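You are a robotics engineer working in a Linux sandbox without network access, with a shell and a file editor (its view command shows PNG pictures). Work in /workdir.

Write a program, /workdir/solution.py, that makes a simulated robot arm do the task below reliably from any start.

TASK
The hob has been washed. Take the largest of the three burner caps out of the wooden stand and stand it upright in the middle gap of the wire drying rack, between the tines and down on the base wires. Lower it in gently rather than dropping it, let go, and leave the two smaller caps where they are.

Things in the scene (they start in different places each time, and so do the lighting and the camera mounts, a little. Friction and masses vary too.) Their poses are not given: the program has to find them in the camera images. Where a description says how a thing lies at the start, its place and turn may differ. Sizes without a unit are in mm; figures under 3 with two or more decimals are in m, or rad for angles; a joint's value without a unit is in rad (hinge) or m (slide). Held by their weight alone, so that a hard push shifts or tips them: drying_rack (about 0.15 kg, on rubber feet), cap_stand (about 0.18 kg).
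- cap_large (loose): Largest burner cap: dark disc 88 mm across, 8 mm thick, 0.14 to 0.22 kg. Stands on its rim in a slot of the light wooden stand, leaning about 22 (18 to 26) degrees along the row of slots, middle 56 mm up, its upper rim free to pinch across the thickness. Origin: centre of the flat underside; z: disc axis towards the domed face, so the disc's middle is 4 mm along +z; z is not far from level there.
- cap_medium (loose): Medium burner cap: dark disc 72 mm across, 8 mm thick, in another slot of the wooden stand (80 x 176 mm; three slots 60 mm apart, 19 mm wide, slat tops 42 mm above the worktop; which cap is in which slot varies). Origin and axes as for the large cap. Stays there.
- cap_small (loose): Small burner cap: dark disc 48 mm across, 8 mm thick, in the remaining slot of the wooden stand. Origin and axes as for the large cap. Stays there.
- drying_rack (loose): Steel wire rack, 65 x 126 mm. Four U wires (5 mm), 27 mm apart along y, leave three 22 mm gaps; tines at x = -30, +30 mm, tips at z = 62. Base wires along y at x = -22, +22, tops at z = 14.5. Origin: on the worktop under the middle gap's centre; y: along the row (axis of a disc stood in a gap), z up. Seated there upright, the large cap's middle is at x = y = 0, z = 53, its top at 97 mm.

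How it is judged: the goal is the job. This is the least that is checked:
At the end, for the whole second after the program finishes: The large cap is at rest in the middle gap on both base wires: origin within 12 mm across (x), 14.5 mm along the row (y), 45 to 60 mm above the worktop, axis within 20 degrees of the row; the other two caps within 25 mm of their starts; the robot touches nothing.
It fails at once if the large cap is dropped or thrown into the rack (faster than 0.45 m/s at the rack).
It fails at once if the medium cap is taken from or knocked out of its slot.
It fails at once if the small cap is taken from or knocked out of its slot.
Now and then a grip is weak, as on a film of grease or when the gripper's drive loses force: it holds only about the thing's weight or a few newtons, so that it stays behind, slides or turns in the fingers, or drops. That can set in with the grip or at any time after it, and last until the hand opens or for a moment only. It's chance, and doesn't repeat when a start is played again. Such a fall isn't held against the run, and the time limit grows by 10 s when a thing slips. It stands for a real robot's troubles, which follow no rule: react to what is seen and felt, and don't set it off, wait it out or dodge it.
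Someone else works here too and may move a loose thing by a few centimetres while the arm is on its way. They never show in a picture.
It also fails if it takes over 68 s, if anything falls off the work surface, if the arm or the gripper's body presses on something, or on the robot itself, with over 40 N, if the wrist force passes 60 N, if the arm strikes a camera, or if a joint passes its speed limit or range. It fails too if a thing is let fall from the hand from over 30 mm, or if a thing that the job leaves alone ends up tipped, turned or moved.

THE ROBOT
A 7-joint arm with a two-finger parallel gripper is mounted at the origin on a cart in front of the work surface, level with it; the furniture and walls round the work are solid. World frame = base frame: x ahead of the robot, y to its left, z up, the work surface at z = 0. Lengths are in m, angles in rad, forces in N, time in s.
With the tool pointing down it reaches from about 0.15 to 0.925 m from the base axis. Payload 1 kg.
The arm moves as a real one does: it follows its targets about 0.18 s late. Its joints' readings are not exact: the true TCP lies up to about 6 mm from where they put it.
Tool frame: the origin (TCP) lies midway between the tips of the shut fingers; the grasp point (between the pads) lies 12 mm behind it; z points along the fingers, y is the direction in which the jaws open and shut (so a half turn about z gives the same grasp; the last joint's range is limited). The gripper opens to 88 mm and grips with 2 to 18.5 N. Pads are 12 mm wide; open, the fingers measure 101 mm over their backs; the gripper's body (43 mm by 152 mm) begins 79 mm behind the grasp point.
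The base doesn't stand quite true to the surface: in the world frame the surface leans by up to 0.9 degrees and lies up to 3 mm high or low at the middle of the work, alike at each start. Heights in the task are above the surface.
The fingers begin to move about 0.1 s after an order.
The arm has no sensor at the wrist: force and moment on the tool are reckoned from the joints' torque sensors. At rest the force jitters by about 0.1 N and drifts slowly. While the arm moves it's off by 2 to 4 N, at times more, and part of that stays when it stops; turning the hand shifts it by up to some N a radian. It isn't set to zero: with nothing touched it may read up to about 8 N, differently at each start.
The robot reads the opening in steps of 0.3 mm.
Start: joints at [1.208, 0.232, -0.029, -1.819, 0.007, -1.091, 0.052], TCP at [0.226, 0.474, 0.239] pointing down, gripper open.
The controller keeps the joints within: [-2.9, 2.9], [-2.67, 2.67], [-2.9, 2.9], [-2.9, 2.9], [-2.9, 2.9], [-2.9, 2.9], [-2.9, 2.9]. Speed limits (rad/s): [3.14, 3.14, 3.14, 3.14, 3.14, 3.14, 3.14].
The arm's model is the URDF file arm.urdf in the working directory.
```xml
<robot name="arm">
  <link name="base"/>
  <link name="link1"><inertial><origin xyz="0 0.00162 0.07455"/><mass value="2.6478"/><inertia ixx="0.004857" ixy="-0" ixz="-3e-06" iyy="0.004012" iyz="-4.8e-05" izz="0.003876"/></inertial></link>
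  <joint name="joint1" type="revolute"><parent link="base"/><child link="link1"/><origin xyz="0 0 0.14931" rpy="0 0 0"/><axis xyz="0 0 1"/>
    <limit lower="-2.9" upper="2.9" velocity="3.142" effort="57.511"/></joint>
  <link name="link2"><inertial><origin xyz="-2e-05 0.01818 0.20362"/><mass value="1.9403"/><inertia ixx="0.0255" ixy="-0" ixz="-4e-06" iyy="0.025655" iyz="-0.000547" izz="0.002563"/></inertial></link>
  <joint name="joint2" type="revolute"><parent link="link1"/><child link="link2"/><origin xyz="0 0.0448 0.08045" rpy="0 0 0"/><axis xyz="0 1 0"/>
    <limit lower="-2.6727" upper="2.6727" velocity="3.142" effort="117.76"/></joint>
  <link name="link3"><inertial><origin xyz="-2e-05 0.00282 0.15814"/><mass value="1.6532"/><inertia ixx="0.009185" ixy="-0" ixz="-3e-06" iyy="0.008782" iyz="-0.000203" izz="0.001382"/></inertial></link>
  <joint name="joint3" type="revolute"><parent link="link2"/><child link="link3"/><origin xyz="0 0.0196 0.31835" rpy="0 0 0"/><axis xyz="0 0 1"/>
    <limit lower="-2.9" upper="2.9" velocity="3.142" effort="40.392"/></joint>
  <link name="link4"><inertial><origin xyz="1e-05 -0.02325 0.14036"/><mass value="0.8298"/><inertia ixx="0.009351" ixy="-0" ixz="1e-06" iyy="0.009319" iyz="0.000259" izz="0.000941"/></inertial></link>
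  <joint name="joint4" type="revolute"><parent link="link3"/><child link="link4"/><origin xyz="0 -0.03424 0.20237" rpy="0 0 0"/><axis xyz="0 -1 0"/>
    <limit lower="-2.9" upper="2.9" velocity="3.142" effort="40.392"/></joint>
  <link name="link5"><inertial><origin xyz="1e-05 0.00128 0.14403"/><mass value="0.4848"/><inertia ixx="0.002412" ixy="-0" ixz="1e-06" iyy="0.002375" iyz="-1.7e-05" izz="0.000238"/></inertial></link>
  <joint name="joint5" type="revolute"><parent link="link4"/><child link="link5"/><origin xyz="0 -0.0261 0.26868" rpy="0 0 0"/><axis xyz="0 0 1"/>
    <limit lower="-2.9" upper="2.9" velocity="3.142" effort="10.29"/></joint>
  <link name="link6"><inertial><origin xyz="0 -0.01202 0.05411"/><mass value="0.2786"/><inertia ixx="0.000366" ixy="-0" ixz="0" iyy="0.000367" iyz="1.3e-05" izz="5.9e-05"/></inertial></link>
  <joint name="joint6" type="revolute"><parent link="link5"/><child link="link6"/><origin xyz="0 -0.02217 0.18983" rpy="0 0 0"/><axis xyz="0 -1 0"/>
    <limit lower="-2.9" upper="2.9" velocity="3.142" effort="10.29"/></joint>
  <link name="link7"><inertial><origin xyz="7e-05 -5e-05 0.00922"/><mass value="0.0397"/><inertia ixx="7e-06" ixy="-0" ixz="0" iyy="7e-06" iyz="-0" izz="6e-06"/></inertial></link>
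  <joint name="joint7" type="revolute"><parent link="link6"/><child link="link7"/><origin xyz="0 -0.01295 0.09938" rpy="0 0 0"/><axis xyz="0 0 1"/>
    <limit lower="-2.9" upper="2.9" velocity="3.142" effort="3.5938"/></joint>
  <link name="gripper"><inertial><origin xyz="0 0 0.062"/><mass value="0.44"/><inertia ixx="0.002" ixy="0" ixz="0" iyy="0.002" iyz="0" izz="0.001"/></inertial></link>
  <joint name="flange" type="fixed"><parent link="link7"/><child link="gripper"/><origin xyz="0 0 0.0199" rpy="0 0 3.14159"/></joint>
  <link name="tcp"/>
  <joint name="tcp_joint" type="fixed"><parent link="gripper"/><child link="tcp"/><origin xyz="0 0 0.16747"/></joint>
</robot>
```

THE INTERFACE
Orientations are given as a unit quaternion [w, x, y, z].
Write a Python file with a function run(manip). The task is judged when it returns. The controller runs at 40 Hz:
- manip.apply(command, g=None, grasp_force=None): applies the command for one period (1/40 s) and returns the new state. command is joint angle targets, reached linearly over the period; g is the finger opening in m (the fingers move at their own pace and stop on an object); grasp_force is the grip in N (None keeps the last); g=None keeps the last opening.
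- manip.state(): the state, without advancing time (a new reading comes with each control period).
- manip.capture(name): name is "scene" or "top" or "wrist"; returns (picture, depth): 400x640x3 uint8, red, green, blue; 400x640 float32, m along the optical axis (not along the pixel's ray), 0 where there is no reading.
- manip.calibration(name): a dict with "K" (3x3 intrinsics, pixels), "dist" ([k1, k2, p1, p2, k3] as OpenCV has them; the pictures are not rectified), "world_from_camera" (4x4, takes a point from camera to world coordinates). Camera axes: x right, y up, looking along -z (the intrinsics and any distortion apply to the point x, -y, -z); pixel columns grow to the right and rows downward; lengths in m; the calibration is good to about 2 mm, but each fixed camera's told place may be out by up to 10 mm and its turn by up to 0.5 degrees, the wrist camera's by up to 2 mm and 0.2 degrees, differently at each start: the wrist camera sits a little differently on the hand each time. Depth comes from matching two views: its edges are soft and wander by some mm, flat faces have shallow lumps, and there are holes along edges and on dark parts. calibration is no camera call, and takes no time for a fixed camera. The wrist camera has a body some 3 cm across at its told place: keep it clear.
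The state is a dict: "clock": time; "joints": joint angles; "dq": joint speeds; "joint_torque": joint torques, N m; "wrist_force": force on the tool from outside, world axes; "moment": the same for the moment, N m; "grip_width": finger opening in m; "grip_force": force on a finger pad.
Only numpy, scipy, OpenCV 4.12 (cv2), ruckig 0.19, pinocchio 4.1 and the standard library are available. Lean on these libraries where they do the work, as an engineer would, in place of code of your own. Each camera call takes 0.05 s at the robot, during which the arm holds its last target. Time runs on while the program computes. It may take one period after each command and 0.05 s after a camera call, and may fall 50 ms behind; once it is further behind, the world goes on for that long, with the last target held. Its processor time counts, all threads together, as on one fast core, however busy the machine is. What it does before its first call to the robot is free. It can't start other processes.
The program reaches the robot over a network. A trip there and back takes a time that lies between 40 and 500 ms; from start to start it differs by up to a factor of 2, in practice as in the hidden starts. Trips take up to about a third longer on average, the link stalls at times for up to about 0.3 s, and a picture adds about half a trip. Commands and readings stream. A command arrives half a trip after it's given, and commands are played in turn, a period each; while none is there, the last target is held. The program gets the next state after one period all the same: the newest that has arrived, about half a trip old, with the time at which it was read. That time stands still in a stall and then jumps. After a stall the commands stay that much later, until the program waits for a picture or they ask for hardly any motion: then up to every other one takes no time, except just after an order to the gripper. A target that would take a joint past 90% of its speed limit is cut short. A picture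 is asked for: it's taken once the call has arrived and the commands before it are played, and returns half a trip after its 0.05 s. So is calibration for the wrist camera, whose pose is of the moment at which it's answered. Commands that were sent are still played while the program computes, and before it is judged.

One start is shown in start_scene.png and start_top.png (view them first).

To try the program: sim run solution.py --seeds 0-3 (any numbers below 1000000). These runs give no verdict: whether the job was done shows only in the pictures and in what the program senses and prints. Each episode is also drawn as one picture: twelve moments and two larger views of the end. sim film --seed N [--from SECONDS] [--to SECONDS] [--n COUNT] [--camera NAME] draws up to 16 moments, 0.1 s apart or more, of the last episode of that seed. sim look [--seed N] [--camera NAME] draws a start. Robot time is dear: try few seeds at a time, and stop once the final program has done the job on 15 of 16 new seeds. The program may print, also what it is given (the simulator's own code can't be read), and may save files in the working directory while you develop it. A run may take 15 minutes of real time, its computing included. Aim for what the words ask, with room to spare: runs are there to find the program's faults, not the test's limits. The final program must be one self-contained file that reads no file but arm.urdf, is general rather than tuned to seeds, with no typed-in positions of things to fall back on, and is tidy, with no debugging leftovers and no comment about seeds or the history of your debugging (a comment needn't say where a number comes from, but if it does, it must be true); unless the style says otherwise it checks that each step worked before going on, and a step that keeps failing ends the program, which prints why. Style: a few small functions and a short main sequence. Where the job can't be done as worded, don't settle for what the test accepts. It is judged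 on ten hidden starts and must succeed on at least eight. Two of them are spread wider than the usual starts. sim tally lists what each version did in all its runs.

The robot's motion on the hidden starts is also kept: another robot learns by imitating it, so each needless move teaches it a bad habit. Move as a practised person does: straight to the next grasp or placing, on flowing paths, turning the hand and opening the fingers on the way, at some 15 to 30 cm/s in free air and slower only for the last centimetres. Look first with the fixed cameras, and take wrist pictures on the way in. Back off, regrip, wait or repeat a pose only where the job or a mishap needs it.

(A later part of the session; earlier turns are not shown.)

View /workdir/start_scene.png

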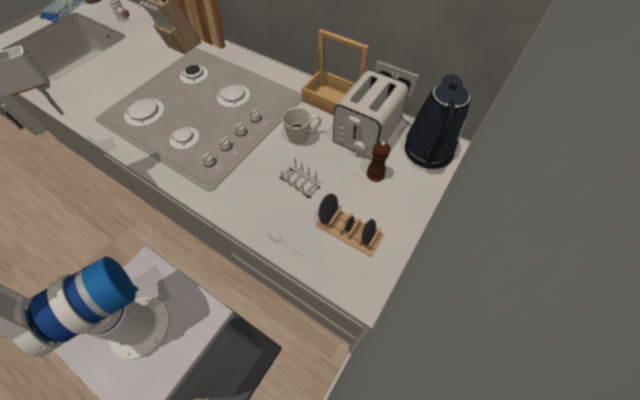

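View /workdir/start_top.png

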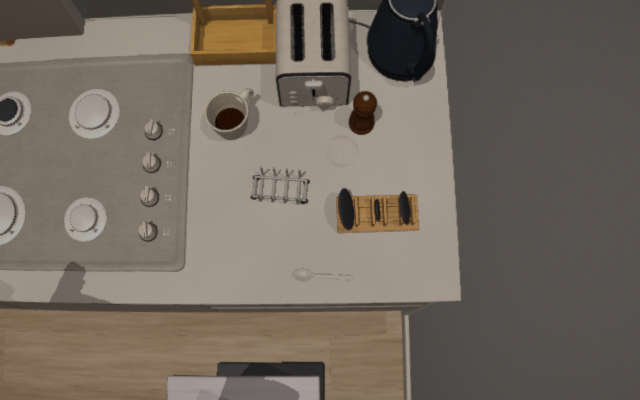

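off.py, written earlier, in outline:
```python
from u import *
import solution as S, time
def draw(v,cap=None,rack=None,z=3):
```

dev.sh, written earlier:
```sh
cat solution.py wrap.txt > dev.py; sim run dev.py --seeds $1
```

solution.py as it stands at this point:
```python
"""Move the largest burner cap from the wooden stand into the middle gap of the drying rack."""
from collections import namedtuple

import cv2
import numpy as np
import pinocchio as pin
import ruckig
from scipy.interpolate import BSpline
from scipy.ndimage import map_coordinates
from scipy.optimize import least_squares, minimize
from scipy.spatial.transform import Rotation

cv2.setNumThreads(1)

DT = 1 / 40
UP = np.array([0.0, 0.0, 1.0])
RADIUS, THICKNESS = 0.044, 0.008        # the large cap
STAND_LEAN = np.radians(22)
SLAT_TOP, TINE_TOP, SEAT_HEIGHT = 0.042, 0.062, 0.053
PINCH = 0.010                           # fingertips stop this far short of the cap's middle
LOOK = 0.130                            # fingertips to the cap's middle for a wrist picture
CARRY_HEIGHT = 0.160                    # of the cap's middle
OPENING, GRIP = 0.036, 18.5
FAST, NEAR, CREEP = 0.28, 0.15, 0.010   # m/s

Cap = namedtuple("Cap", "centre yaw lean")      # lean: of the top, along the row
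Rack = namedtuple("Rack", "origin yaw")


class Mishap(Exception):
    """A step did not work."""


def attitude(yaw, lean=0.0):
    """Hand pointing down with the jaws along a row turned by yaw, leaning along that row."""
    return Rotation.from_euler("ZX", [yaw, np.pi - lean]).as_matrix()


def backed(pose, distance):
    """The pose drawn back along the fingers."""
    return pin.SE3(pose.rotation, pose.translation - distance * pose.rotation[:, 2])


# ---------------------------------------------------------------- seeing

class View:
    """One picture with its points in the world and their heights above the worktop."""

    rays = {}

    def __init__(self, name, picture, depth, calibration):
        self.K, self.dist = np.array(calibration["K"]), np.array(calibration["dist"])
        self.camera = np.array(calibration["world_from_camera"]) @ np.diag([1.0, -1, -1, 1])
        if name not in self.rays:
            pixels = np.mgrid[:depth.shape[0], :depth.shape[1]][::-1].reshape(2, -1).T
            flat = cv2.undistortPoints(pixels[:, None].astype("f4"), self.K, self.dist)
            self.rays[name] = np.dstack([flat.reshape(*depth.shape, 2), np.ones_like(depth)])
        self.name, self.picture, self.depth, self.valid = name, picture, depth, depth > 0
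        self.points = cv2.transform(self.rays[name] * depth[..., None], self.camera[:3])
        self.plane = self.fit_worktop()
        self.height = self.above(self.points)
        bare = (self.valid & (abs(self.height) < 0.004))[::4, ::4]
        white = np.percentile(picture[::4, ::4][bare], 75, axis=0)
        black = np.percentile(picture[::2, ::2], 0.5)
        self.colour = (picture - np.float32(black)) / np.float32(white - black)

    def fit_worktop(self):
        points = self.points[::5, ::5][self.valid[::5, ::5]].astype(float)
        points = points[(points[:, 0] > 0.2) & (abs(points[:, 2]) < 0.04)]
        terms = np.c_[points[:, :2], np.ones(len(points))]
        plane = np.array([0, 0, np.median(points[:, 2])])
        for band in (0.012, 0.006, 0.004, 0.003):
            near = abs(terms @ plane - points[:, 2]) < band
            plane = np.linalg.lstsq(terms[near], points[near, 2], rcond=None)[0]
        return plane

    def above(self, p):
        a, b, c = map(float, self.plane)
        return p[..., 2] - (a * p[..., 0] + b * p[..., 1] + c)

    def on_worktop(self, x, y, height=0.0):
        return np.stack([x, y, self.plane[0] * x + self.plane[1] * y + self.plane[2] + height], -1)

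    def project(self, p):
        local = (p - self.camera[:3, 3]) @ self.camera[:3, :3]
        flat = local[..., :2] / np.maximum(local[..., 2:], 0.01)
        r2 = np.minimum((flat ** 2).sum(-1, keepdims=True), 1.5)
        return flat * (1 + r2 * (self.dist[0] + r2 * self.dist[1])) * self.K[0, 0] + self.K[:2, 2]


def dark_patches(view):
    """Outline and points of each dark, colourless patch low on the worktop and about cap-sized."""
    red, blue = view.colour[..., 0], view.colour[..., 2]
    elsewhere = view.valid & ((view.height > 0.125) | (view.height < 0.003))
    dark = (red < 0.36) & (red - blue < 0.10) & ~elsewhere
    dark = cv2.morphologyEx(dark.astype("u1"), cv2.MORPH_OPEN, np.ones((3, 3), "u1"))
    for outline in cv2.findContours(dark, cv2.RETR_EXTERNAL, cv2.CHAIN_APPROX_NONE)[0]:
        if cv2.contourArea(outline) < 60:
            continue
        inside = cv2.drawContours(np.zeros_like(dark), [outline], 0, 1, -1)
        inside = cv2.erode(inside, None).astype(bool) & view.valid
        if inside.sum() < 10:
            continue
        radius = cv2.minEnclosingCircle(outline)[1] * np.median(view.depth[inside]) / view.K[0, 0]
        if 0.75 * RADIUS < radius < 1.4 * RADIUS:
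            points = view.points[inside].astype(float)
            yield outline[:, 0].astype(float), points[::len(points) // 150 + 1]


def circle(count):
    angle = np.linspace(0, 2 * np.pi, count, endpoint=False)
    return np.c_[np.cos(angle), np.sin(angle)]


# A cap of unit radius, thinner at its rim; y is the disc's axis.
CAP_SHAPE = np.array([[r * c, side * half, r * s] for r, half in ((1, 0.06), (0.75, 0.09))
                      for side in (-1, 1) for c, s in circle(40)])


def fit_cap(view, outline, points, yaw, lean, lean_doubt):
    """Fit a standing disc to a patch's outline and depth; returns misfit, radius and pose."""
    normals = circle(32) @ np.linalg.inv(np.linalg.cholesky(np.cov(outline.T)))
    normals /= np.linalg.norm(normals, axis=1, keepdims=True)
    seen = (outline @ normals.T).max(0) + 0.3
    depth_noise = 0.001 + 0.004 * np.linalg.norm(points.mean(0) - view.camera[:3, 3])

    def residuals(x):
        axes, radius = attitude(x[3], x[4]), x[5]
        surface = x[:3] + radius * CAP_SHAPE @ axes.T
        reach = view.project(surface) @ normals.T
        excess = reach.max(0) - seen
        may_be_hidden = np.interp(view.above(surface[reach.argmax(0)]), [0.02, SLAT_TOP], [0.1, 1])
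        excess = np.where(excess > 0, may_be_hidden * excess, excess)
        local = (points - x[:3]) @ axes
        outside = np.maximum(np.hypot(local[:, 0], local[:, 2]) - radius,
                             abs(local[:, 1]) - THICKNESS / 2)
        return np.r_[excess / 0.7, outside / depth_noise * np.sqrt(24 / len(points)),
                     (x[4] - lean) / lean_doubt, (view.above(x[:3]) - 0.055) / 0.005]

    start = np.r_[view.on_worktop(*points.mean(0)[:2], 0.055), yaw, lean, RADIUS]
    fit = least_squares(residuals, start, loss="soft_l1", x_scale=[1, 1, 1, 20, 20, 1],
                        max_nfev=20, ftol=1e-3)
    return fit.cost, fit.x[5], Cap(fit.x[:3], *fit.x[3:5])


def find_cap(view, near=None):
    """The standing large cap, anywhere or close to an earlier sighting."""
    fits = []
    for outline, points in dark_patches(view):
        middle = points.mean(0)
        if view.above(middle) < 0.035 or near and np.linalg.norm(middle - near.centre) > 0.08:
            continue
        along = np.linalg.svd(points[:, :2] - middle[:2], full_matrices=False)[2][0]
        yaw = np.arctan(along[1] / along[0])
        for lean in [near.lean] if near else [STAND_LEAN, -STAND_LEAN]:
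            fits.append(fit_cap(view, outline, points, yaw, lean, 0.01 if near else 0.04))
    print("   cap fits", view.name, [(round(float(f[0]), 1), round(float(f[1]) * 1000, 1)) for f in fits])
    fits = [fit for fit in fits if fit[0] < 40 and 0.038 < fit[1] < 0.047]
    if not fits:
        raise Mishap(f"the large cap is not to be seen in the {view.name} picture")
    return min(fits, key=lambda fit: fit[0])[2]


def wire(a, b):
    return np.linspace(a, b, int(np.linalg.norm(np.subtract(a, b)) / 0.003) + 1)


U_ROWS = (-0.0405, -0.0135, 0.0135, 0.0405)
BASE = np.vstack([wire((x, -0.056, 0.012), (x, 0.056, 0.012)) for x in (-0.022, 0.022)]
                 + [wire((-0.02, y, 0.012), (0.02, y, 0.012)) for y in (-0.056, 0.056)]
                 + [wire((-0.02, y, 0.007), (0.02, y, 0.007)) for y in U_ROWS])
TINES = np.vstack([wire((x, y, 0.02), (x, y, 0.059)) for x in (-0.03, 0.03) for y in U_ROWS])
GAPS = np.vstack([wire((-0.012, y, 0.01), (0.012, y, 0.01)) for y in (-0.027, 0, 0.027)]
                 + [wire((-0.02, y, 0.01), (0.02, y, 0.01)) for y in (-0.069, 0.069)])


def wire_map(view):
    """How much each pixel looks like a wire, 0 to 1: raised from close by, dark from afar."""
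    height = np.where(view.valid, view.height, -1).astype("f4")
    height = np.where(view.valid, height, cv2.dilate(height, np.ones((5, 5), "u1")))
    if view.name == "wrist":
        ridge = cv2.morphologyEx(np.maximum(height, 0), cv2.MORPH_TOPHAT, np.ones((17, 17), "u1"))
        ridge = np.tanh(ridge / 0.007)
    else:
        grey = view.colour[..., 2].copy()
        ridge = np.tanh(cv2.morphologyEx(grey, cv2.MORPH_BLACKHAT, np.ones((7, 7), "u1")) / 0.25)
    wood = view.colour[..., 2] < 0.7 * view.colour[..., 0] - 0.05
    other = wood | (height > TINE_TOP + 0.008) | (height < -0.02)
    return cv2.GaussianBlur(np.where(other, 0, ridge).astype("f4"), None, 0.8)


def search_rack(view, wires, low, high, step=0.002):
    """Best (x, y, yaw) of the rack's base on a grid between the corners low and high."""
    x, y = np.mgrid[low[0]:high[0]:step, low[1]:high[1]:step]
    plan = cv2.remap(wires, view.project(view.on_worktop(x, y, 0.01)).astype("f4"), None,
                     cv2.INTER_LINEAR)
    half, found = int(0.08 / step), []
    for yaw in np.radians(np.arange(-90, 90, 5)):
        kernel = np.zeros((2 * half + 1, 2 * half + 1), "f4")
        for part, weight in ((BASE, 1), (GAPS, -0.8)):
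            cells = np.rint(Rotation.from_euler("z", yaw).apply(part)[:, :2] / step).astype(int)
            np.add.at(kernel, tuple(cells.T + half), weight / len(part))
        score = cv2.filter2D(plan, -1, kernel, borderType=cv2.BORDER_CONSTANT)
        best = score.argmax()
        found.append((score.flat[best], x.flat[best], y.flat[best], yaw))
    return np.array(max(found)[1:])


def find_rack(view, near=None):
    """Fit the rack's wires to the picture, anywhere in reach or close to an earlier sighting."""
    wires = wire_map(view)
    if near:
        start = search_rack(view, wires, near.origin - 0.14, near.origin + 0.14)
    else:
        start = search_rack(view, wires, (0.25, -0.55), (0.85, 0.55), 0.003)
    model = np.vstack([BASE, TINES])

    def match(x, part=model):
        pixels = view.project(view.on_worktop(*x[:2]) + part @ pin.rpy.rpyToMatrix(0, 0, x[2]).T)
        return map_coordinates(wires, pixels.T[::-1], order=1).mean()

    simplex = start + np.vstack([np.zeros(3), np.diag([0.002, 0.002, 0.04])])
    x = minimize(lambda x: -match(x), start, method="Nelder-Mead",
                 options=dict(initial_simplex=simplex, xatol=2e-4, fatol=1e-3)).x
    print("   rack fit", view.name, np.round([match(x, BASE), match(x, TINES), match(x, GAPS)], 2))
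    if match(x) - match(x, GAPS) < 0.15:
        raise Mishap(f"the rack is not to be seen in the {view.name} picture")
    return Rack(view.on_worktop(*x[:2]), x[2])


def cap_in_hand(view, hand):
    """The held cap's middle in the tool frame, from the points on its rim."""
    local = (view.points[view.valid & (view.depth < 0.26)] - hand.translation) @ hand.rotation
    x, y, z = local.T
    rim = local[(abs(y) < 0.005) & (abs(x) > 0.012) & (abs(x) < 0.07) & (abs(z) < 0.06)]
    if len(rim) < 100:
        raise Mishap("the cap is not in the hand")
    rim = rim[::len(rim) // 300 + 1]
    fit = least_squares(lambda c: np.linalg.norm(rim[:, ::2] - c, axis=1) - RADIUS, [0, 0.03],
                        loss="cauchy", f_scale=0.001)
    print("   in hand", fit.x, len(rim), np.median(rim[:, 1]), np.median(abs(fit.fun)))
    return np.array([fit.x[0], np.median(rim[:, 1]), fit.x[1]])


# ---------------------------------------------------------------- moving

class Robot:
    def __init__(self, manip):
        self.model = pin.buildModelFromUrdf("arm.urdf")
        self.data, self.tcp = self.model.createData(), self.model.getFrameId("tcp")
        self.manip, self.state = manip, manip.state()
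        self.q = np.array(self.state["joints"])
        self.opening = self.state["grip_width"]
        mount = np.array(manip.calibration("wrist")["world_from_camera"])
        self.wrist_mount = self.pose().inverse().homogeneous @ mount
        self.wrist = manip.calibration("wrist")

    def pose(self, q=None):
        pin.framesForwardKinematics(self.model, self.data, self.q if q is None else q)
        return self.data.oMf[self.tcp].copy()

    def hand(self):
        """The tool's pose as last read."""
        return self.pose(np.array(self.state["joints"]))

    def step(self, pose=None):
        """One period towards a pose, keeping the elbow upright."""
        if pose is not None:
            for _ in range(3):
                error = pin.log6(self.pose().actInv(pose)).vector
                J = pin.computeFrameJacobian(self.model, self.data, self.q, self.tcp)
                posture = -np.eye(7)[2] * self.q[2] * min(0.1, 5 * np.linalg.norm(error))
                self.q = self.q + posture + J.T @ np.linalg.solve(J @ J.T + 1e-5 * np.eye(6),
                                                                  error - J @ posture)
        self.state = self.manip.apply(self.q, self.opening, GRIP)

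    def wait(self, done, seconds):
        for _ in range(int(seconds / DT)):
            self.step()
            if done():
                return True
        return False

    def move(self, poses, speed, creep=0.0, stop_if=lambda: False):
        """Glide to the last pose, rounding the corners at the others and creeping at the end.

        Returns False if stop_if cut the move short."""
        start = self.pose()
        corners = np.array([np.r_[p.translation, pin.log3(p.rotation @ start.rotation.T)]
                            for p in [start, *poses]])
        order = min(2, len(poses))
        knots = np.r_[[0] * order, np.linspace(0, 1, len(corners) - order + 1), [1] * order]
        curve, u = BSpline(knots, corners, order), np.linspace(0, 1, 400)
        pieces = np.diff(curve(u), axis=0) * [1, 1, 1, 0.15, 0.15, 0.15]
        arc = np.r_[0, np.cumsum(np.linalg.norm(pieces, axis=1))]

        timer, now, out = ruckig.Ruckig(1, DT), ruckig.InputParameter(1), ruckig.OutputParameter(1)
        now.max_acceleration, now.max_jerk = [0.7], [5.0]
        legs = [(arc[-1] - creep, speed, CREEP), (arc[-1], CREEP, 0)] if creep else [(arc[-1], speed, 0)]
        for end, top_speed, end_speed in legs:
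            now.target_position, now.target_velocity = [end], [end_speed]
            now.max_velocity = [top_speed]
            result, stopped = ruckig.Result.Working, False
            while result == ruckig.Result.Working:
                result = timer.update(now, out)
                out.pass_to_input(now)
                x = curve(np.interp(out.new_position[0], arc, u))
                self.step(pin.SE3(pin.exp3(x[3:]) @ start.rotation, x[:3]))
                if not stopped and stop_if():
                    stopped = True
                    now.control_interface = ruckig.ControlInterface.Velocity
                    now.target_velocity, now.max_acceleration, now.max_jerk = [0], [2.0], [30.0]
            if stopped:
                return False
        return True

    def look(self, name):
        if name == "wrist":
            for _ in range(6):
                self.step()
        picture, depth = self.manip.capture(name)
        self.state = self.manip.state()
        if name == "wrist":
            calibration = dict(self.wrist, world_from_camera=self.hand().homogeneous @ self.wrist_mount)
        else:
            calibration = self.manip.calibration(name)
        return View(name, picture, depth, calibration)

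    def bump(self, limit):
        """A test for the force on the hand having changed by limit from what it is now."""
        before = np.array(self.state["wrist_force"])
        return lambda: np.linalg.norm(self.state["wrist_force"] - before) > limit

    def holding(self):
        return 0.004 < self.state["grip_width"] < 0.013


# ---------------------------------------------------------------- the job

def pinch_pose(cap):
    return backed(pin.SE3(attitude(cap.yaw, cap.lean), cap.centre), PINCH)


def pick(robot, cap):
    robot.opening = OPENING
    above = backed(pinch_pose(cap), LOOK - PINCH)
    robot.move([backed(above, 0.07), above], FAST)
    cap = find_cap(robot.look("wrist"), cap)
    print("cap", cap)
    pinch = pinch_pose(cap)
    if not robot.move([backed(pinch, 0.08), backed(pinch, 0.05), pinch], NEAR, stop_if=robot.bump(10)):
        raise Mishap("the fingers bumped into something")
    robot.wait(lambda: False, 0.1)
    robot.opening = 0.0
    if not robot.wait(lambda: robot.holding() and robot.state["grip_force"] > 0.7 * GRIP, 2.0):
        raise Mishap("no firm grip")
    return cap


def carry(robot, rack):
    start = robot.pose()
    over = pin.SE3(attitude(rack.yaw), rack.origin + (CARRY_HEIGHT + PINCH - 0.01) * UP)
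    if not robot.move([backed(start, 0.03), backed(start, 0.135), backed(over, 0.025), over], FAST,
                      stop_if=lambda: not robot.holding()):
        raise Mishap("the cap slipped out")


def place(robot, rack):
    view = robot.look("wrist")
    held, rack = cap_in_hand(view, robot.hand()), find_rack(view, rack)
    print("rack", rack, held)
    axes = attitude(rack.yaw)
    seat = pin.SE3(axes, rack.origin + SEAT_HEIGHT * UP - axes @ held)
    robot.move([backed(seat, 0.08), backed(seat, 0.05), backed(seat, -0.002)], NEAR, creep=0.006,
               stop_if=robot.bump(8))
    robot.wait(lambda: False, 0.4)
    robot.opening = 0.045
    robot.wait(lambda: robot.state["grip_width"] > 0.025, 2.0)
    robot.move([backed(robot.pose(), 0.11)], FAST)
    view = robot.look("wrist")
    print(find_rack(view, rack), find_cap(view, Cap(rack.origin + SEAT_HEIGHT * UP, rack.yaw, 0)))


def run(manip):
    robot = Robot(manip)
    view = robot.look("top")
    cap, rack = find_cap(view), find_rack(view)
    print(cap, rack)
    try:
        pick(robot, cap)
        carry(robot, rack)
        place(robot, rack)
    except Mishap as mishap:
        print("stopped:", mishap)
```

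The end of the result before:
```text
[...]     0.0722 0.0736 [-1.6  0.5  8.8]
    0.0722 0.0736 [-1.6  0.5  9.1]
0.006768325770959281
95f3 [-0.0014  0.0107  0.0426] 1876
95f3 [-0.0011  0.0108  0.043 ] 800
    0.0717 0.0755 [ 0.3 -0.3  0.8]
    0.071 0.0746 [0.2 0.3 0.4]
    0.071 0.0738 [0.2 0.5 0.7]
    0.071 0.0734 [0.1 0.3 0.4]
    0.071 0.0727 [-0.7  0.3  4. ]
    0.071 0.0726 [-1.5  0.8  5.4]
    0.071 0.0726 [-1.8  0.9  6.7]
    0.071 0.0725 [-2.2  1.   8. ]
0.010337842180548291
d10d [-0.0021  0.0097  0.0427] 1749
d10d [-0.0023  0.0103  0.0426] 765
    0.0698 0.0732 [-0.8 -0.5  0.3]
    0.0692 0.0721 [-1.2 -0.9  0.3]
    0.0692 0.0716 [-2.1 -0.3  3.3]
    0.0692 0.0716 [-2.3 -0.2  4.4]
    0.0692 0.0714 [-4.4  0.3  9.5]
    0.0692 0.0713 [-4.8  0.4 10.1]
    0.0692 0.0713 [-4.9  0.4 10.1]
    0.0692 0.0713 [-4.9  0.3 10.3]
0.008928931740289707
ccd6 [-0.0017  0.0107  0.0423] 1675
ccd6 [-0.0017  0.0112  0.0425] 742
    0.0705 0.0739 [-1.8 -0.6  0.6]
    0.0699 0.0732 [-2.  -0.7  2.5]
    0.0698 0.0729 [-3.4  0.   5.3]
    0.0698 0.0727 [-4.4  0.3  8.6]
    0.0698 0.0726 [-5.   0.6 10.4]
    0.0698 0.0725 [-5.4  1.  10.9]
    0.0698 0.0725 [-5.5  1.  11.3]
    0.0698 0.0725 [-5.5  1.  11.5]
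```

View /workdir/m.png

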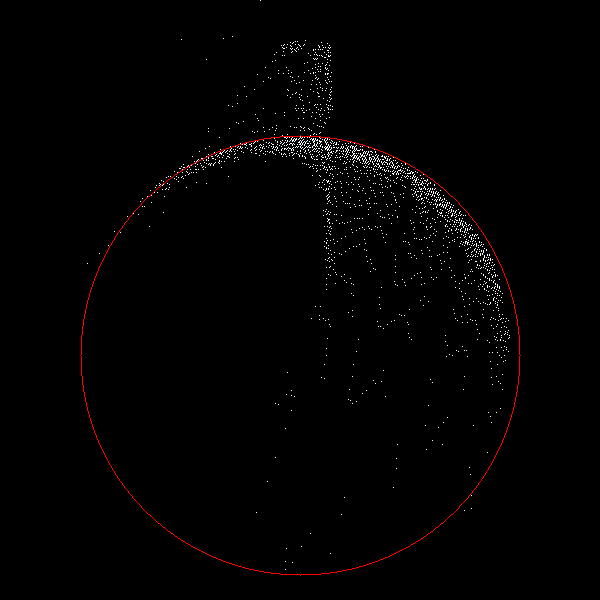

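```bash
cd /workdir; python3 - <<'E'
s=open('solution.py').read()
a=s.index('def fit_cap');b=s.index('def wire(a')
s=s[:a]+'''def fit_cap(view, outline, points, yaw, leans):
    """Fit a disc leaning within a range to a patch's outline and depth: misfit, radius, pose."""
    normals = circle(32) @ np.linalg.inv(np.linalg.cholesky(np.cov(outline.T)))
    normals /= np.linalg.norm(normals, axis=1, keepdims=True)
    seen = (outline @ normals.T).max(0) + 0.3
    sight = points.mean(0) - view.camera[:3, 3]
    depth_noise = 0.001 + 0.004 * np.linalg.norm(sight)

    def residuals(x):
        axes, radius = attitude(x[3], x[4]), x[5]
        surface = x[:3] + radius * CAP_SHAPE @ axes.T
        reach = view.project(surface) @ normals.T
        excess = reach.max(0) - seen
        may_be_hidden = np.interp(view.above(surface[reach.argmax(0)]), [0.02, SLAT_TOP], [0.1, 1])
        excess = np.where(excess > 0, may_be_hidden * excess, excess)
        local = (points - x[:3]) @ axes
        outside = np.maximum(np.hypot(local[:, 0], local[:, 2]) - radius,
                             abs(local[:, 1]) - THICKNESS / 2)
        return np.r_[excess / 0.7, outside / depth_noise * np.sqrt(24 / len(points))]

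    start = np.r_[points.mean(0) + 0.02 * sight / np.linalg.norm(sight), yaw, np.mean(leans), RADIUS]
    bounds = np.array([[-np.inf, np.inf]] * 4 + [leans, [0.02, 0.07]]).T
    fit = least_squares(residuals, start, bounds=bounds, loss="soft_l1",
                        x_scale=[1, 1, 1, 20, 20, 1], max_nfev=25, ftol=1e-3)
    return fit.cost, fit.x[5], Cap(fit.x[:3], *fit.x[3:5])


def find_cap(view, lean_ranges, near=None):
    """The large cap, leaning within one of the ranges; anywhere or close to an earlier sighting."""
    fits = []
    for outline, points in dark_patches(view):
        middle = points.mean(0)
        if near and np.linalg.norm(middle - near.centre) > 0.08:
            continue
        along = np.linalg.svd(points[:, :2] - middle[:2], full_matrices=False)[2][0]
        yaw = np.arctan(along[1] / along[0])
        fits += [fit_cap(view, outline, points, yaw, leans) for leans in lean_ranges]
    print("   cap fits", view.name, [(round(float(f[0]), 1), round(float(f[1]) * 1000, 1)) for f in fits])
    fits = [fit for fit in fits if fit[0] < 40 and 0.038 < fit[1] < 0.047]
    if not fits:
        raise Mishap(f"the large cap is not to be seen in the {view.name} picture")
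    return min(fits, key=lambda fit: fit[0])[2]


'''+s[b:]
s=s.replace("STAND_LEAN = np.radians(22)\n","IN_STAND = np.radians([[18, 26], [-26, -18]])   # the ranges of lean to look for\nANY_LEAN = np.radians([[-15, 15], [5, 45], [-45, -5], [40, 100], [-100, -40]])\n")
s=s.replace("axis=1) - RADIUS, [0, 0.03]","axis=1) - 0.0425, [0, 0.03]")
s=s.replace("for _ in range(6):\n                self.step()","for _ in range(9):\n                self.step()")
s=s.replace('''

# ---------------------------------------------------------------- moving''','''

def seated(view, rack):
    """Whether the cap rises from the middle gap to the height it has on the base wires."""
    x, y, z = ((view.points[view.valid] - rack.origin) @ pin.rpy.rpyToMatrix(0, 0, rack.yaw)).T
    proud = (abs(x) < 0.05) & (abs(y) < 0.03) & (z > TINE_TOP + 0.004) & (z < 0.125)
    at_tines = proud & (z < TINE_TOP + 0.02)
    if proud.sum() < 100 or at_tines.sum() < 20:
        return False
    top = np.percentile(z[proud], 95)
    print("   seated", proud.sum(), at_tines.sum(), np.median(y[at_tines]), top, np.median(x[proud]))
    return abs(np.median(y[at_tines])) < 0.0135 and abs(top - SEAT_HEIGHT - RADIUS) < 0.006


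# ---------------------------------------------------------------- moving''')
a=s.index('def pick(')
s=s[:a]+'''def pick(robot, cap):
    robot.opening = OPENING
    above = backed(pinch_pose(cap), LOOK - PINCH)
    far = np.linalg.norm(above.translation - robot.pose().translation)
    robot.move([backed(above, min(0.07, far / 3)), above], FAST)
    cap = find_cap(robot.look("wrist"), [cap.lean + np.array([-0.02, 0.02])], cap)
    print("cap", cap)
    pinch = pinch_pose(cap)
    if not robot.move([backed(pinch, 0.08), backed(pinch, 0.05), pinch], NEAR, stop_if=robot.bump(10)):
        raise Mishap("the fingers bumped into something")
    robot.wait(lambda: False, 0.1)
    robot.opening = 0.0
    if not robot.wait(lambda: robot.holding() and robot.state["grip_force"] > 0.7 * GRIP, 2.0):
        raise Mishap("no firm grip")


def carry(robot, rack):
    start = robot.pose()
    over = pin.SE3(attitude(rack.yaw), rack.origin + (CARRY_HEIGHT + PINCH - 0.01) * UP)
    if not robot.move([backed(start, 0.03), backed(start, 0.135), backed(over, 0.025), over], FAST,
                      stop_if=lambda: not robot.holding()):
        raise Mishap("the cap slipped out")


def place(robot, rack):
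    view = robot.look("wrist")
    held, rack = cap_in_hand(view, robot.hand()), find_rack(view, rack)
    print("rack", rack, held)
    axes = attitude(rack.yaw)
    seat = pin.SE3(axes, rack.origin + SEAT_HEIGHT * UP - axes @ held)
    robot.move([backed(seat, 0.08), backed(seat, 0.05), seat], 0.12, creep=0.005,
               stop_if=robot.bump(8))
    touch = robot.bump(2.5)
    if not robot.wait(touch, 0.4):
        print("creeping on")
        robot.move([backed(seat, -0.004)], CREEP / 2, stop_if=touch)
    robot.opening = 0.045
    robot.wait(lambda: robot.state["grip_width"] > 0.025, 2.0)
    robot.move([backed(robot.pose(), 0.11)], FAST)
    view = robot.look("wrist")
    if not seated(view, find_rack(view, rack)):
        raise Mishap("the cap is not seated in the middle gap")


def find_again(robot):
    robot.opening = OPENING
    robot.wait(lambda: robot.state["grip_width"] > 0.025, 2.0)
    if robot.pose().translation[2] < 0.15:
        robot.move([backed(robot.pose(), 0.18 - robot.pose().translation[2])], FAST)
    views = [robot.look(name) for name in ("wrist", "top", "scene")]
    for view in views:
        try:
            return find_cap(view, ANY_LEAN)
        except Mishap as mishap:
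            print(mishap)
    raise Mishap("the cap is lost")


def run(manip):
    robot = Robot(manip)
    view = robot.look("top")
    cap, rack = find_cap(view, IN_STAND), find_rack(view)
    print(cap, rack)
    for _ in range(3):
        try:
            pick(robot, cap)
            carry(robot, rack)
            place(robot, rack)
            print("done")
            return
        except Mishap as mishap:
            print("MISHAP", mishap)
        try:
            cap = find_again(robot)
        except Mishap as mishap:
            print("stopped", mishap)
            return
        print(cap)
        if abs(cap.lean) > 0.7:
            print("flat")
            return
'''
open('solution.py','w').write(s)
E
cat > off2.py <<'E'
from off import *
import glob
for f in sorted(glob.glob('data/r_*.pkl')):
  S.View.rays.clear();print(f)
  pics,log=pickle.load(open(f,'rb'))
  v=S.View(*pics[0][:4]);c=tr(S.find_cap,v,S.IN_STAND);r=S.find_rack(v)
  v=S.View(*pics[1][:4]);tr(S.find_cap,v,[c.lean+np.array([-.02,.02])],c);tr(S.find_cap,v,S.ANY_LEAN)
  v=S.View(*pics[-1][:4]);print(S.seated(v,S.find_rack(v,r)))
E
OMP_NUM_THREADS=1 python3 off2.py | sed 's/np.float64//g'
```

```text
data/r_5917.pkl
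   cap fits top [(2.0, 33.6), (14.8, 36.8), (2.1, 41.8), (29.8, 46.7), (19.9, 59.3), (26.6, 59.6), (33.5, 64.6), (25.0, 63.0), (4.1, 47.3), (48.6, 38.0)]
   Cap(centre=array([ 0.5792, -0.2332,  0.0464]), yaw=(0.32458290093043557), lean=(0.3672951847428993)) 0.126
   rack fit top [0.72 0.83 0.02]
   cap fits wrist [(4.8, 41.9)]
   Cap(centre=array([ 0.5768, -0.2315,  0.0645]), yaw=(0.32598435480221505), lean=(0.3572655886064092)) 0.017
   cap fits wrist [(112.4, 43.5), (8.7, 42.0), (153.7, 43.9), (200.4, 30.9), (344.3, 21.8), (70.3, 60.1), (70.3, 58.2), (70.7, 58.6), (544.1, 39.6), (545.0, 38.3)]
   Cap(centre=array([ 0.577 , -0.2328,  0.0643]), yaw=(0.36414798704049933), lean=(0.4716608496132189)) 0.209
   rack fit wrist [0.86 1.   0.01]
   seated 772 251 0.0014534920591941889 0.09526470383010091 0.004775051986695456
True
data/r_95f3.pkl
   cap fits top [(2.1, 34.0), (19.7, 34.4), (2.6, 42.0), (25.2, 41.8), (22.4, 59.5), (19.8, 59.0), (29.3, 58.6), (21.0, 58.1)]
   Cap(centre=array([ 0.4636, -0.0417,  0.0479]), yaw=(0.3209280267433598), lean=(0.3635355970092518)) 0.13
   rack fit top [0.83 0.86 0.03]
   cap fits wrist [(8.1, 41.9)]
   Cap(centre=array([ 0.4738, -0.0509,  0.0641]), yaw=(0.31388053043970593), lean=(0.3740262387966194)) 0.019
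   cap fits wrist [(59.8, 42.3), (8.1, 41.9), (162.6, 53.5), (149.8, 34.2), (610.5, 20.0), (43.7, 37.5), (44.0, 38.5), (52.5, 38.3), (117.2, 36.5), (194.9, 42.2)]
   Cap(centre=array([ 0.4738, -0.0509,  0.0641]), yaw=(0.3138828922211556), lean=(0.3740408855240838)) 0.158
   rack fit wrist [0.84 1.   0.1 ]
   seated 933 285 -0.000788034648729573 0.09604842744458958 0.00837991118318419
True
data/r_ccd6.pkl
   cap fits top [(2.1, 41.9), (40.6, 47.9), (2.9, 34.3), (44.5, 49.9), (21.5, 59.4), (24.8, 60.2), (36.0, 61.9), (21.1, 62.5)]
   Cap(centre=array([ 0.5605, -0.1479,  0.0584]), yaw=(-0.43453156023938355), lean=(0.3765067965216346)) 0.114
   rack fit top [0.72 0.88 0.03]
   cap fits wrist [(7.3, 41.6)]
   Cap(centre=array([ 0.5669, -0.1395,  0.0647]), yaw=(-0.4577018882494885), lean=(0.3565079889254277)) 0.027
   cap fits wrist [(72.2, 36.7), (5.4, 35.2), (143.8, 34.5), (111.1, 37.9), (282.6, 39.2), (46.7, 40.2), (6.9, 41.6), (146.8, 55.8), (228.7, 28.2), (297.2, 24.0)]
   Cap(centre=array([ 0.5666, -0.1402,  0.0647]), yaw=(-0.4380892925982868), lean=(0.42318702888100435)) 0.246
   rack fit wrist [0.85 0.99 0.11]
   seated 899 277 -0.0011845879997561864 0.09590100840951385 0.009929965868351
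True
data/r_d10d.pkl
   cap fits top [(1.7, 41.5), (24.4, 40.9), (19.4, 58.0), (28.6, 58.9), (43.3, 69.2), (21.9, 67.9)]
   Cap(centre=array([ 0.5265, -0.1815,  0.0567]), yaw=(0.06298397604174473), lean=(0.3608701255344057)) 0.103
   rack fit top [0.69 0.84 0.03]
   cap fits wrist [(7.3, 42.0)]
   Cap(centre=array([ 0.5219, -0.1838,  0.0632]), yaw=(0.04571574141472025), lean=(0.34997753985472707)) 0.017
   cap fits wrist [(42.8, 40.4), (10.7, 42.3), (143.1, 52.9), (208.6, 31.2), (394.5, 20.1)]
   Cap(centre=array([ 0.5218, -0.1852,  0.0627]), yaw=(0.08654068183392945), lean=(0.4735057111031744)) 0.128
   rack fit wrist [0.83 1.   0.  ]
   seated 934 270 0.0017401332142055886 0.09559436409432376 0.007877645961625615
True
```

```bash
cd /workdir; python3 - <<'E'
s=open('solution.py').read()
s=s.replace('''def find_cap(view, lean_ranges, near=None):
    """The large cap, leaning within one of the ranges; anywhere or close to an earlier sighting."""''','''def find_cap(view, lean_ranges, where=lambda point: True):
    """The large cap, leaning within one of the ranges, at a place that passes the test where."""''')
s=s.replace("if near and np.linalg.norm(middle - near.centre) > 0.08:","if not where(middle):")
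s=s.replace('''def wire(a''','''def find_cap_in_stand(view):
    wood = view.points[view.wood & view.valid & (abs(view.height - 0.02) < 0.03)]
    return find_cap(view, IN_STAND, lambda point: 0.035 < view.above(point) < 0.1
                    and (np.linalg.norm(wood[:, :2] - point[:2], axis=1) < 0.05).sum() > 100)


def wire(a''')
s=s.replace('''    wood = view.colour[..., 2] < 0.7 * view.colour[..., 0] - 0.05
    other = wood''','''    other = view.wood''')
s=s.replace('''white - black)
''','''white - black)
        self.wood = self.colour[..., 2] < 0.7 * self.colour[..., 0] - 0.05
''')
s=s.replace("[cap.lean + np.array([-0.02, 0.02])], cap)","[cap.lean + np.array([-0.02, 0.02])],\n                   lambda point: np.linalg.norm(point - cap.centre) < 0.08)")
s=s.replace("find_cap(view, IN_STAND), find","find_cap_in_stand(view), find")
open('solution.py','w').write(s)
E
sh dev.sh 4-15 | sed 's/Cap(centre=array//g; s/Rack(origin=array//g; s/\([0-9]\.[0-9]\{4\}\)[0-9]*/\1/g'
```

```text
seed 4: ran (14.27 s, 0.32 s of it while the program computed)
  peaks (forces smoothed over 0.04 s; joint_speed as a share of its limit): {'wrist_N': 6.69, 'joint_speed': 0.18}
  printed:
      t=0.38 top
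       cap fits top [(2.0, 41.0), (22.7, 40.6), (1.5, 34.0), (11.7, 33.7)]
       rack fit top [0.73 0.88 0.02]
    ([ 0.5075, -0.2977,  0.0508]), yaw=-0.2378, lean=0.3663) ([ 0.5398,  0.0039, -0.0004]), yaw=-0.2998)
      t=4.53 wrist
       cap fits wrist [(7.1, 41.9)]
    cap ([ 0.5227, -0.3014,  0.0619]), yaw=-0.2355, lean=0.3599)
      t=8.57 wrist
       in hand [-0.0012  0.0113] 283 0.0002 0.0009
       rack fit wrist [0.84 0.87 0.  ]
    rack ([0.5571, 0.0035, 0.0079]), yaw=-0.2873) [-0.0012  0.0003  0.0113]
    creeping on
      t=12.83 wrist
       rack fit wrist [0.82 1.   0.01]
       seated 896 277 0.0006 0.0951 0.0098
    done
    log f84e
seed 5: ran (13.56 s, 0.47 s of it while the program computed)
  peaks (forces smoothed over 0.04 s; joint_speed as a share of its limit): {'wrist_N': 4.19, 'joint_speed': 0.3}
  printed:
      t=0.53 top
       cap fits top [(2.2, 33.9), (21.8, 34.8), (2.4, 42.0), (60.0, 60.0)]
       rack fit top [0.75 0.86 0.02]
    ([ 0.6173, -0.0726,  0.0494]), yaw=-0.5146, lean=0.3396) ([ 0.5338, -0.3502, -0.0051]), yaw=-0.1666)
      t=4.27 wrist
       cap fits wrist [(8.1, 41.6)]
    cap ([ 0.6243, -0.0723,  0.0635]), yaw=-0.5285, lean=0.3494)
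      t=8.50 wrist
       in hand [-0.0015  0.0113] 292 0.0006 0.0010
       rack fit wrist [0.84 0.95 0.04]
    rack ([ 0.5446, -0.3571,  0.0051]), yaw=-0.1279) [-0.0015  0.0006  0.0113]
      t=12.12 wrist
       rack fit wrist [0.85 0.99 0.14]
       seated 872 253 -0.0003 0.0961 0.0093
    done
    log c516
seed 6: ran (13.98 s, 0.47 s of it while the program computed)
  peaks (forces smoothed over 0.04 s; joint_speed as a share of its limit): {'wrist_N': 3.03, 'joint_speed': 0.18}
  printed:
      t=0.38 top
       cap fits top [(2.7, 41.4), (21.4, 42.0)]
       rack fit top [0.68 0.86 0.03]
    ([ 0.5717, -0.3287,  0.0623]), yaw=-0.2178, lean=0.3701) ([ 0.5967, -0.0539,  0.0058]), yaw=-0.0883)
      t=4.83 wrist
       cap fits wrist [(5.5, 41.8)]
    cap ([ 0.5787, -0.328 ,  0.0644]), yaw=-0.2315, lean=0.3586)
      t=8.79 wrist
       in hand [-0.0025  0.0109] 286 0.0007 0.0010
       rack fit wrist [0.83 0.87 0.01]
    rack ([ 0.6077, -0.0526,  0.0095]), yaw=-0.0889) [-0.0025  0.0007  0.0109]
      t=12.58 wrist
       rack fit wrist [0.82 1.   0.01]
       seated 845 229 0.0012 0.0954 0.0092
    done
    log 0b20
seed 7: ran (13.22 s, 0.38 s of it while the program computed)
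  peaks (forces smoothed over 0.04 s; joint_speed as a share of its limit): {'wrist_N': 3.21, 'joint_speed': 0.33}
  printed:
      t=0.38 top
       cap fits top [(2.4, 42.3), (28.1, 42.9), (2.1, 34.0), (41.5, 45.9)]
       rack fit top [0.78 0.9  0.02]
    ([ 0.5056, -0.1148,  0.0517]), yaw=-0.2754, lean=0.3549) ([ 0.4065, -0.332 , -0.0023]), yaw=-0.1997)
      t=3.94 wrist
       cap fits wrist [(4.4, 41.7)]
    cap ([ 0.5089, -0.1144,  0.0638]), yaw=-0.2902, lean=0.3519)
      t=8.03 wrist
       in hand [-0.002   0.0109] 284 -0.0004 0.0009
       rack fit wrist [0.87 0.96 0.04]
    rack ([ 0.4086, -0.3386,  0.0069]), yaw=-0.1881) [-0.002  -0.0005  0.0109]
      t=11.79 wrist
       rack fit wrist [0.84 0.99 0.1 ]
       seated 868 266 -0.0014 0.0960 0.0083
    done
    log 1fc0
seed 8: ran (13.62 s, 0.26 s of it while the program computed)
  peaks (forces smoothed over 0.04 s; joint_speed as a share of its limit): {'wrist_N': 2.79, 'joint_speed': 0.19}; upsets: ['drying_rack was moved 16 mm at 7.8 s']
  printed:
      t=0.42 top
       cap fits top [(2.5, 41.4), (19.8, 41.0)]
       rack fit top [0.64 0.87 0.02]
    ([ 0.4808, -0.27  ,  0.0615]), yaw=-0.2682, lean=0.3588) ([ 0.5139, -0.0195,  0.0076]), yaw=0.1995)
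      t=4.51 wrist
       cap fits wrist [(8.5, 42.1)]
    cap ([ 0.4876, -0.2659,  0.0624]), yaw=-0.2892, lean=0.3530)
      t=8.44 wrist
       in hand [-0.0021  0.0104] 273 6.5350e-05 0.0010
       rack fit wrist [0.87 0.99 0.01]
    rack ([0.5327, 0.0002, 0.0083]), yaw=0.1868) [-0.0021  0.0001  0.0104]
      t=12.21 wrist
       rack fit wrist [0.81 1.   0.02]
       seated 759 245 -0.0006 0.0957 0.0088
    done
    log 6903
seed 9: ran (13.24 s, 0.41 s of it while the program computed)
  peaks (forces smoothed over 0.04 s; joint_speed as a share of its limit): {'wrist_N': 4.64, 'joint_speed': 0.28}; upsets: ['drying_rack was moved 22 mm at 7.4 s']
  printed:
      t=0.43 top
       cap fits top [(1.9, 34.1), (11.0, 34.1), (3.1, 41.8), (23.6, 42.1)]
       rack fit top [0.76 0.88 0.04]
    ([ 0.5368, -0.062 ,  0.0503]), yaw=0.3154, lean=0.3737) ([ 0.6008, -0.344 , -0.0003]), yaw=0.1882)
      t=3.81 wrist
       cap fits wrist [(19.1, 40.5)]
    cap ([ 0.5286, -0.0637,  0.0653]), yaw=0.3314, lean=0.3937)
      t=8.09 wrist
       in hand [-0.001   0.0113] 279 0.0006 0.0011
       rack fit wrist [0.75 0.68 0.03]
    rack ([ 0.5824, -0.3646,  0.0068]), yaw=0.2001) [-0.001   0.0007  0.0113]
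      t=11.81 wrist
       rack fit wrist [0.85 1.   0.15]
       seated 969 299 -0.0008 0.0962 0.0077
    done
    log df55
seed 10: ran (13.04 s, 0.48 s of it while the program computed)
  peaks (forces smoothed over 0.04 s; joint_speed as a share of its limit): {'wrist_N': 2.65, 'joint_speed': 0.29}
  printed:
      t=0.31 top
       cap fits top [(5.1, 40.3), (28.3, 43.2)]
       rack fit top [0.55 0.8  0.02]
    ([ 0.5016, -0.1805,  0.0562]), yaw=0.5965, lean=0.3832) ([ 0.5275, -0.0266,  0.0074]), yaw=-0.2555)
      t=3.98 wrist
       cap fits wrist [(5.1, 41.5)]
    cap ([ 0.5072, -0.1824,  0.0637]), yaw=0.5990, lean=0.3650)
      t=7.94 wrist
       in hand [-0.0022  0.0115] 275 -0.0008 0.0010
       rack fit wrist [0.83 0.87 0.01]
    rack ([ 0.5379, -0.0291,  0.0081]), yaw=-0.2516) [-0.0022 -0.0009  0.0115]
      t=11.62 wrist
       rack fit wrist [0.85 1.   0.01]
       seated 691 169 0.0024 0.0949 0.0027
    done
    log a51b
seed 11: ran (13.69 s, 0.34 s of it while the program computed)
  peaks (forces smoothed over 0.04 s; joint_speed as a share of its limit): {'wrist_N': 3.99, 'joint_speed': 0.19}
  printed:
      t=0.36 top
       cap fits top [(3.1, 41.2), (29.8, 41.3), (1.8, 33.9), (26.8, 43.2)]
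       rack fit top [0.63 0.77 0.15]
    ([ 0.4316, -0.2451,  0.0546]), yaw=-0.4706, lean=0.3765) ([ 0.5493, -0.0494,  0.0031]), yaw=-0.3233)
      t=4.31 wrist
       cap fits wrist [(6.7, 41.9)]
    cap ([ 0.4472, -0.2453,  0.0636]), yaw=-0.4722, lean=0.3655)
      t=8.05 wrist
       in hand [-0.0016  0.0116] 266 0.0006 0.0010
       rack fit wrist [0.85 0.87 0.02]
    rack ([ 0.5714, -0.0488,  0.0087]), yaw=-0.3246) [-0.0016  0.0007  0.0116]
    creeping on
      t=12.28 wrist
       rack fit wrist [0.82 1.   0.01]
       seated 936 266 0.0013 0.0952 0.0083
    done
    log 44b9
seed 12: ran (12.61 s, 0.42 s of it while the program computed)
  peaks (forces smoothed over 0.04 s; joint_speed as a share of its limit): {'wrist_N': 2.24, 'joint_speed': 0.29}
  printed:
      t=0.32 top
       cap fits top [(1.8, 42.0), (51.7, 43.1), (2.4, 33.7), (29.6, 44.9)]
       rack fit top [0.68 0.87 0.02]
    ([ 0.4642, -0.0549,  0.0539]), yaw=-0.1935, lean=0.3535) ([ 0.5265, -0.2417,  0.004 ]), yaw=-0.2384)
      t=3.62 wrist
       cap fits wrist [(7.7, 42.0)]
    cap ([ 0.4698, -0.0602,  0.0649]), yaw=-0.1932, lean=0.3497)
      t=7.48 wrist
       in hand [-0.0014  0.0108] 268 0.0002 0.0009
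       rack fit wrist [0.86 0.96 0.04]
    rack ([ 0.5366, -0.2531,  0.0082]), yaw=-0.2271) [-0.0014  0.0002  0.0108]
      t=11.19 wrist
       rack fit wrist [0.83 1.   0.03]
       seated 815 242 0.0009 0.0961 0.0071
    done
    log deb1
seed 13: ran (17.41 s, 0.44 s of it while the program computed)
  peaks (forces smoothed over 0.04 s; joint_speed as a share of its limit): {'wrist_N': 9.7, 'joint_speed': 0.3}; upsets: ['drying_rack was moved 32 mm at 7.1 s']
  printed:
      t=0.32 top
       cap fits top [(2.5, 34.3), (14.3, 34.6), (2.3, 42.5), (48.3, 43.9)]
       rack fit top [0.73 0.88 0.03]
    ([ 0.5616, -0.1031,  0.0606]), yaw=-0.3459, lean=0.3429) ([ 0.4663, -0.3557,  0.0083]), yaw=-0.1746)
      t=4.00 wrist
       cap fits wrist [(5.8, 41.4)]
    cap ([ 0.5591, -0.1082,  0.0654]), yaw=-0.3589, lean=0.3574)
      t=8.18 wrist
       in hand [-0.0017  0.0114] 269 0.0012 0.0009
       rack fit wrist [0.8  0.87 0.02]
    rack ([ 0.4502, -0.3965,  0.0063]), yaw=-0.1745) [-0.0017  0.0012  0.0114]
    creeping on
      t=16.02 wrist
       rack fit wrist [0.89 1.   0.03]
       seated 859 264 0.0049 0.0960 0.0102
    done
    log ce33
seed 14: ran (13.71 s, 0.39 s of it while the program computed)
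  peaks (forces smoothed over 0.04 s; joint_speed as a share of its limit): {'wrist_N': 4.42, 'joint_speed': 0.3}
  printed:
      t=0.47 top
       cap fits top [(1.2, 34.2), (16.5, 34.1), (1.3, 41.9), (20.9, 41.2)]
       rack fit top [0.69 0.85 0.05]
    ([ 0.561 , -0.094 ,  0.0498]), yaw=0.2746, lean=0.3911) ([ 0.615 , -0.3212,  0.0026]), yaw=0.2520)
      t=3.94 wrist
       cap fits wrist [(7.0, 41.9)]
    cap ([ 0.5658, -0.1043,  0.0651]), yaw=0.2462, lean=0.3711)
      t=8.07 wrist
       in hand [-0.0025  0.0115] 267 0.0004 0.0010
       rack fit wrist [0.83 0.87 0.04]
    rack ([ 0.6243, -0.3389,  0.0076]), yaw=0.2512) [-0.0025  0.0004  0.0115]
    creeping on
      t=12.27 wrist
       rack fit wrist [0.84 0.99 0.1 ]
       seated 933 261 -0.0005 0.0961 0.0085
    done
    log 6565
seed 15: ran (21.27 s, 0.54 s of it while the program computed)
  peaks (forces smoothed over 0.04 s; joint_speed as a share of its limit): {'wrist_N': 8.47, 'joint_speed': 0.2}
  printed:
      t=0.49 top
       cap fits top [(4.9, 39.3), (30.4, 44.5)]
       rack fit top [0.61 0.85 0.02]
    ([ 0.6044, -0.3146,  0.0616]), yaw=0.3045, lean=0.4376) ([ 0.5383, -0.0672,  0.011 ]), yaw=-0.3211)
      t=4.82 wrist
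       cap fits wrist [(23.0, 42.6)]
    cap ([ 0.6129, -0.3198,  0.0632]), yaw=0.3282, lean=0.4176)
    MISHAP the cap slipped out
      t=8.89 wrist
      t=9.14 top
      t=9.62 scene
       cap fits wrist [(51.5, 42.2), (6.4, 42.3), (145.2, 44.8), (24.8, 40.3), (25.1, 40.2)]
    ([ 0.6122, -0.3196,  0.0651]), yaw=0.3234, lean=0.3778)
      t=11.28 wrist
       cap fits wrist [(15.3, 40.6)]
    cap ([ 0.6123, -0.3189,  0.0654]), yaw=0.3075, lean=0.3690)
      t=15.37 wrist
       in hand [-0.0014  0.0119] 287 -0.0010 0.0008
       rack fit wrist [0.84 0.88 0.02]
    rack ([ 0.5503, -0.0717,  0.0101]), yaw=-0.3189) [-0.0014 -0.001   0.0119]
    creeping on
      t=19.82 wrist
       rack fit wrist [0.86 1.   0.01]
       seated 900 284 0.0011 0.0950 0.0095
    done
    log 5782
seed 4 drawn, picture: /workdir/pics/film_24_4.png
seed 5 drawn, picture: /workdir/pics/film_24_5.png
seed 6 drawn, picture: /workdir/pics/film_24_6.png
seed 7 drawn, picture: /workdir/pics/film_24_7.png
seed 8 drawn, picture: /workdir/pics/film_24_8.png
seed 9 drawn, picture: /workdir/pics/film_24_9.png
seed 10 drawn, picture: /workdir/pics/film_24_10.png
seed 11 drawn, picture: /workdir/pics/film_24_11.png
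seed 12 drawn, picture: /workdir/pics/film_24_12.png
seed 13 drawn, picture: /workdir/pics/film_24_13.png
seed 14 drawn, picture: /workdir/pics/film_24_14.png
seed 15 drawn, picture: /workdir/pics/film_24_15.png
12 run
```

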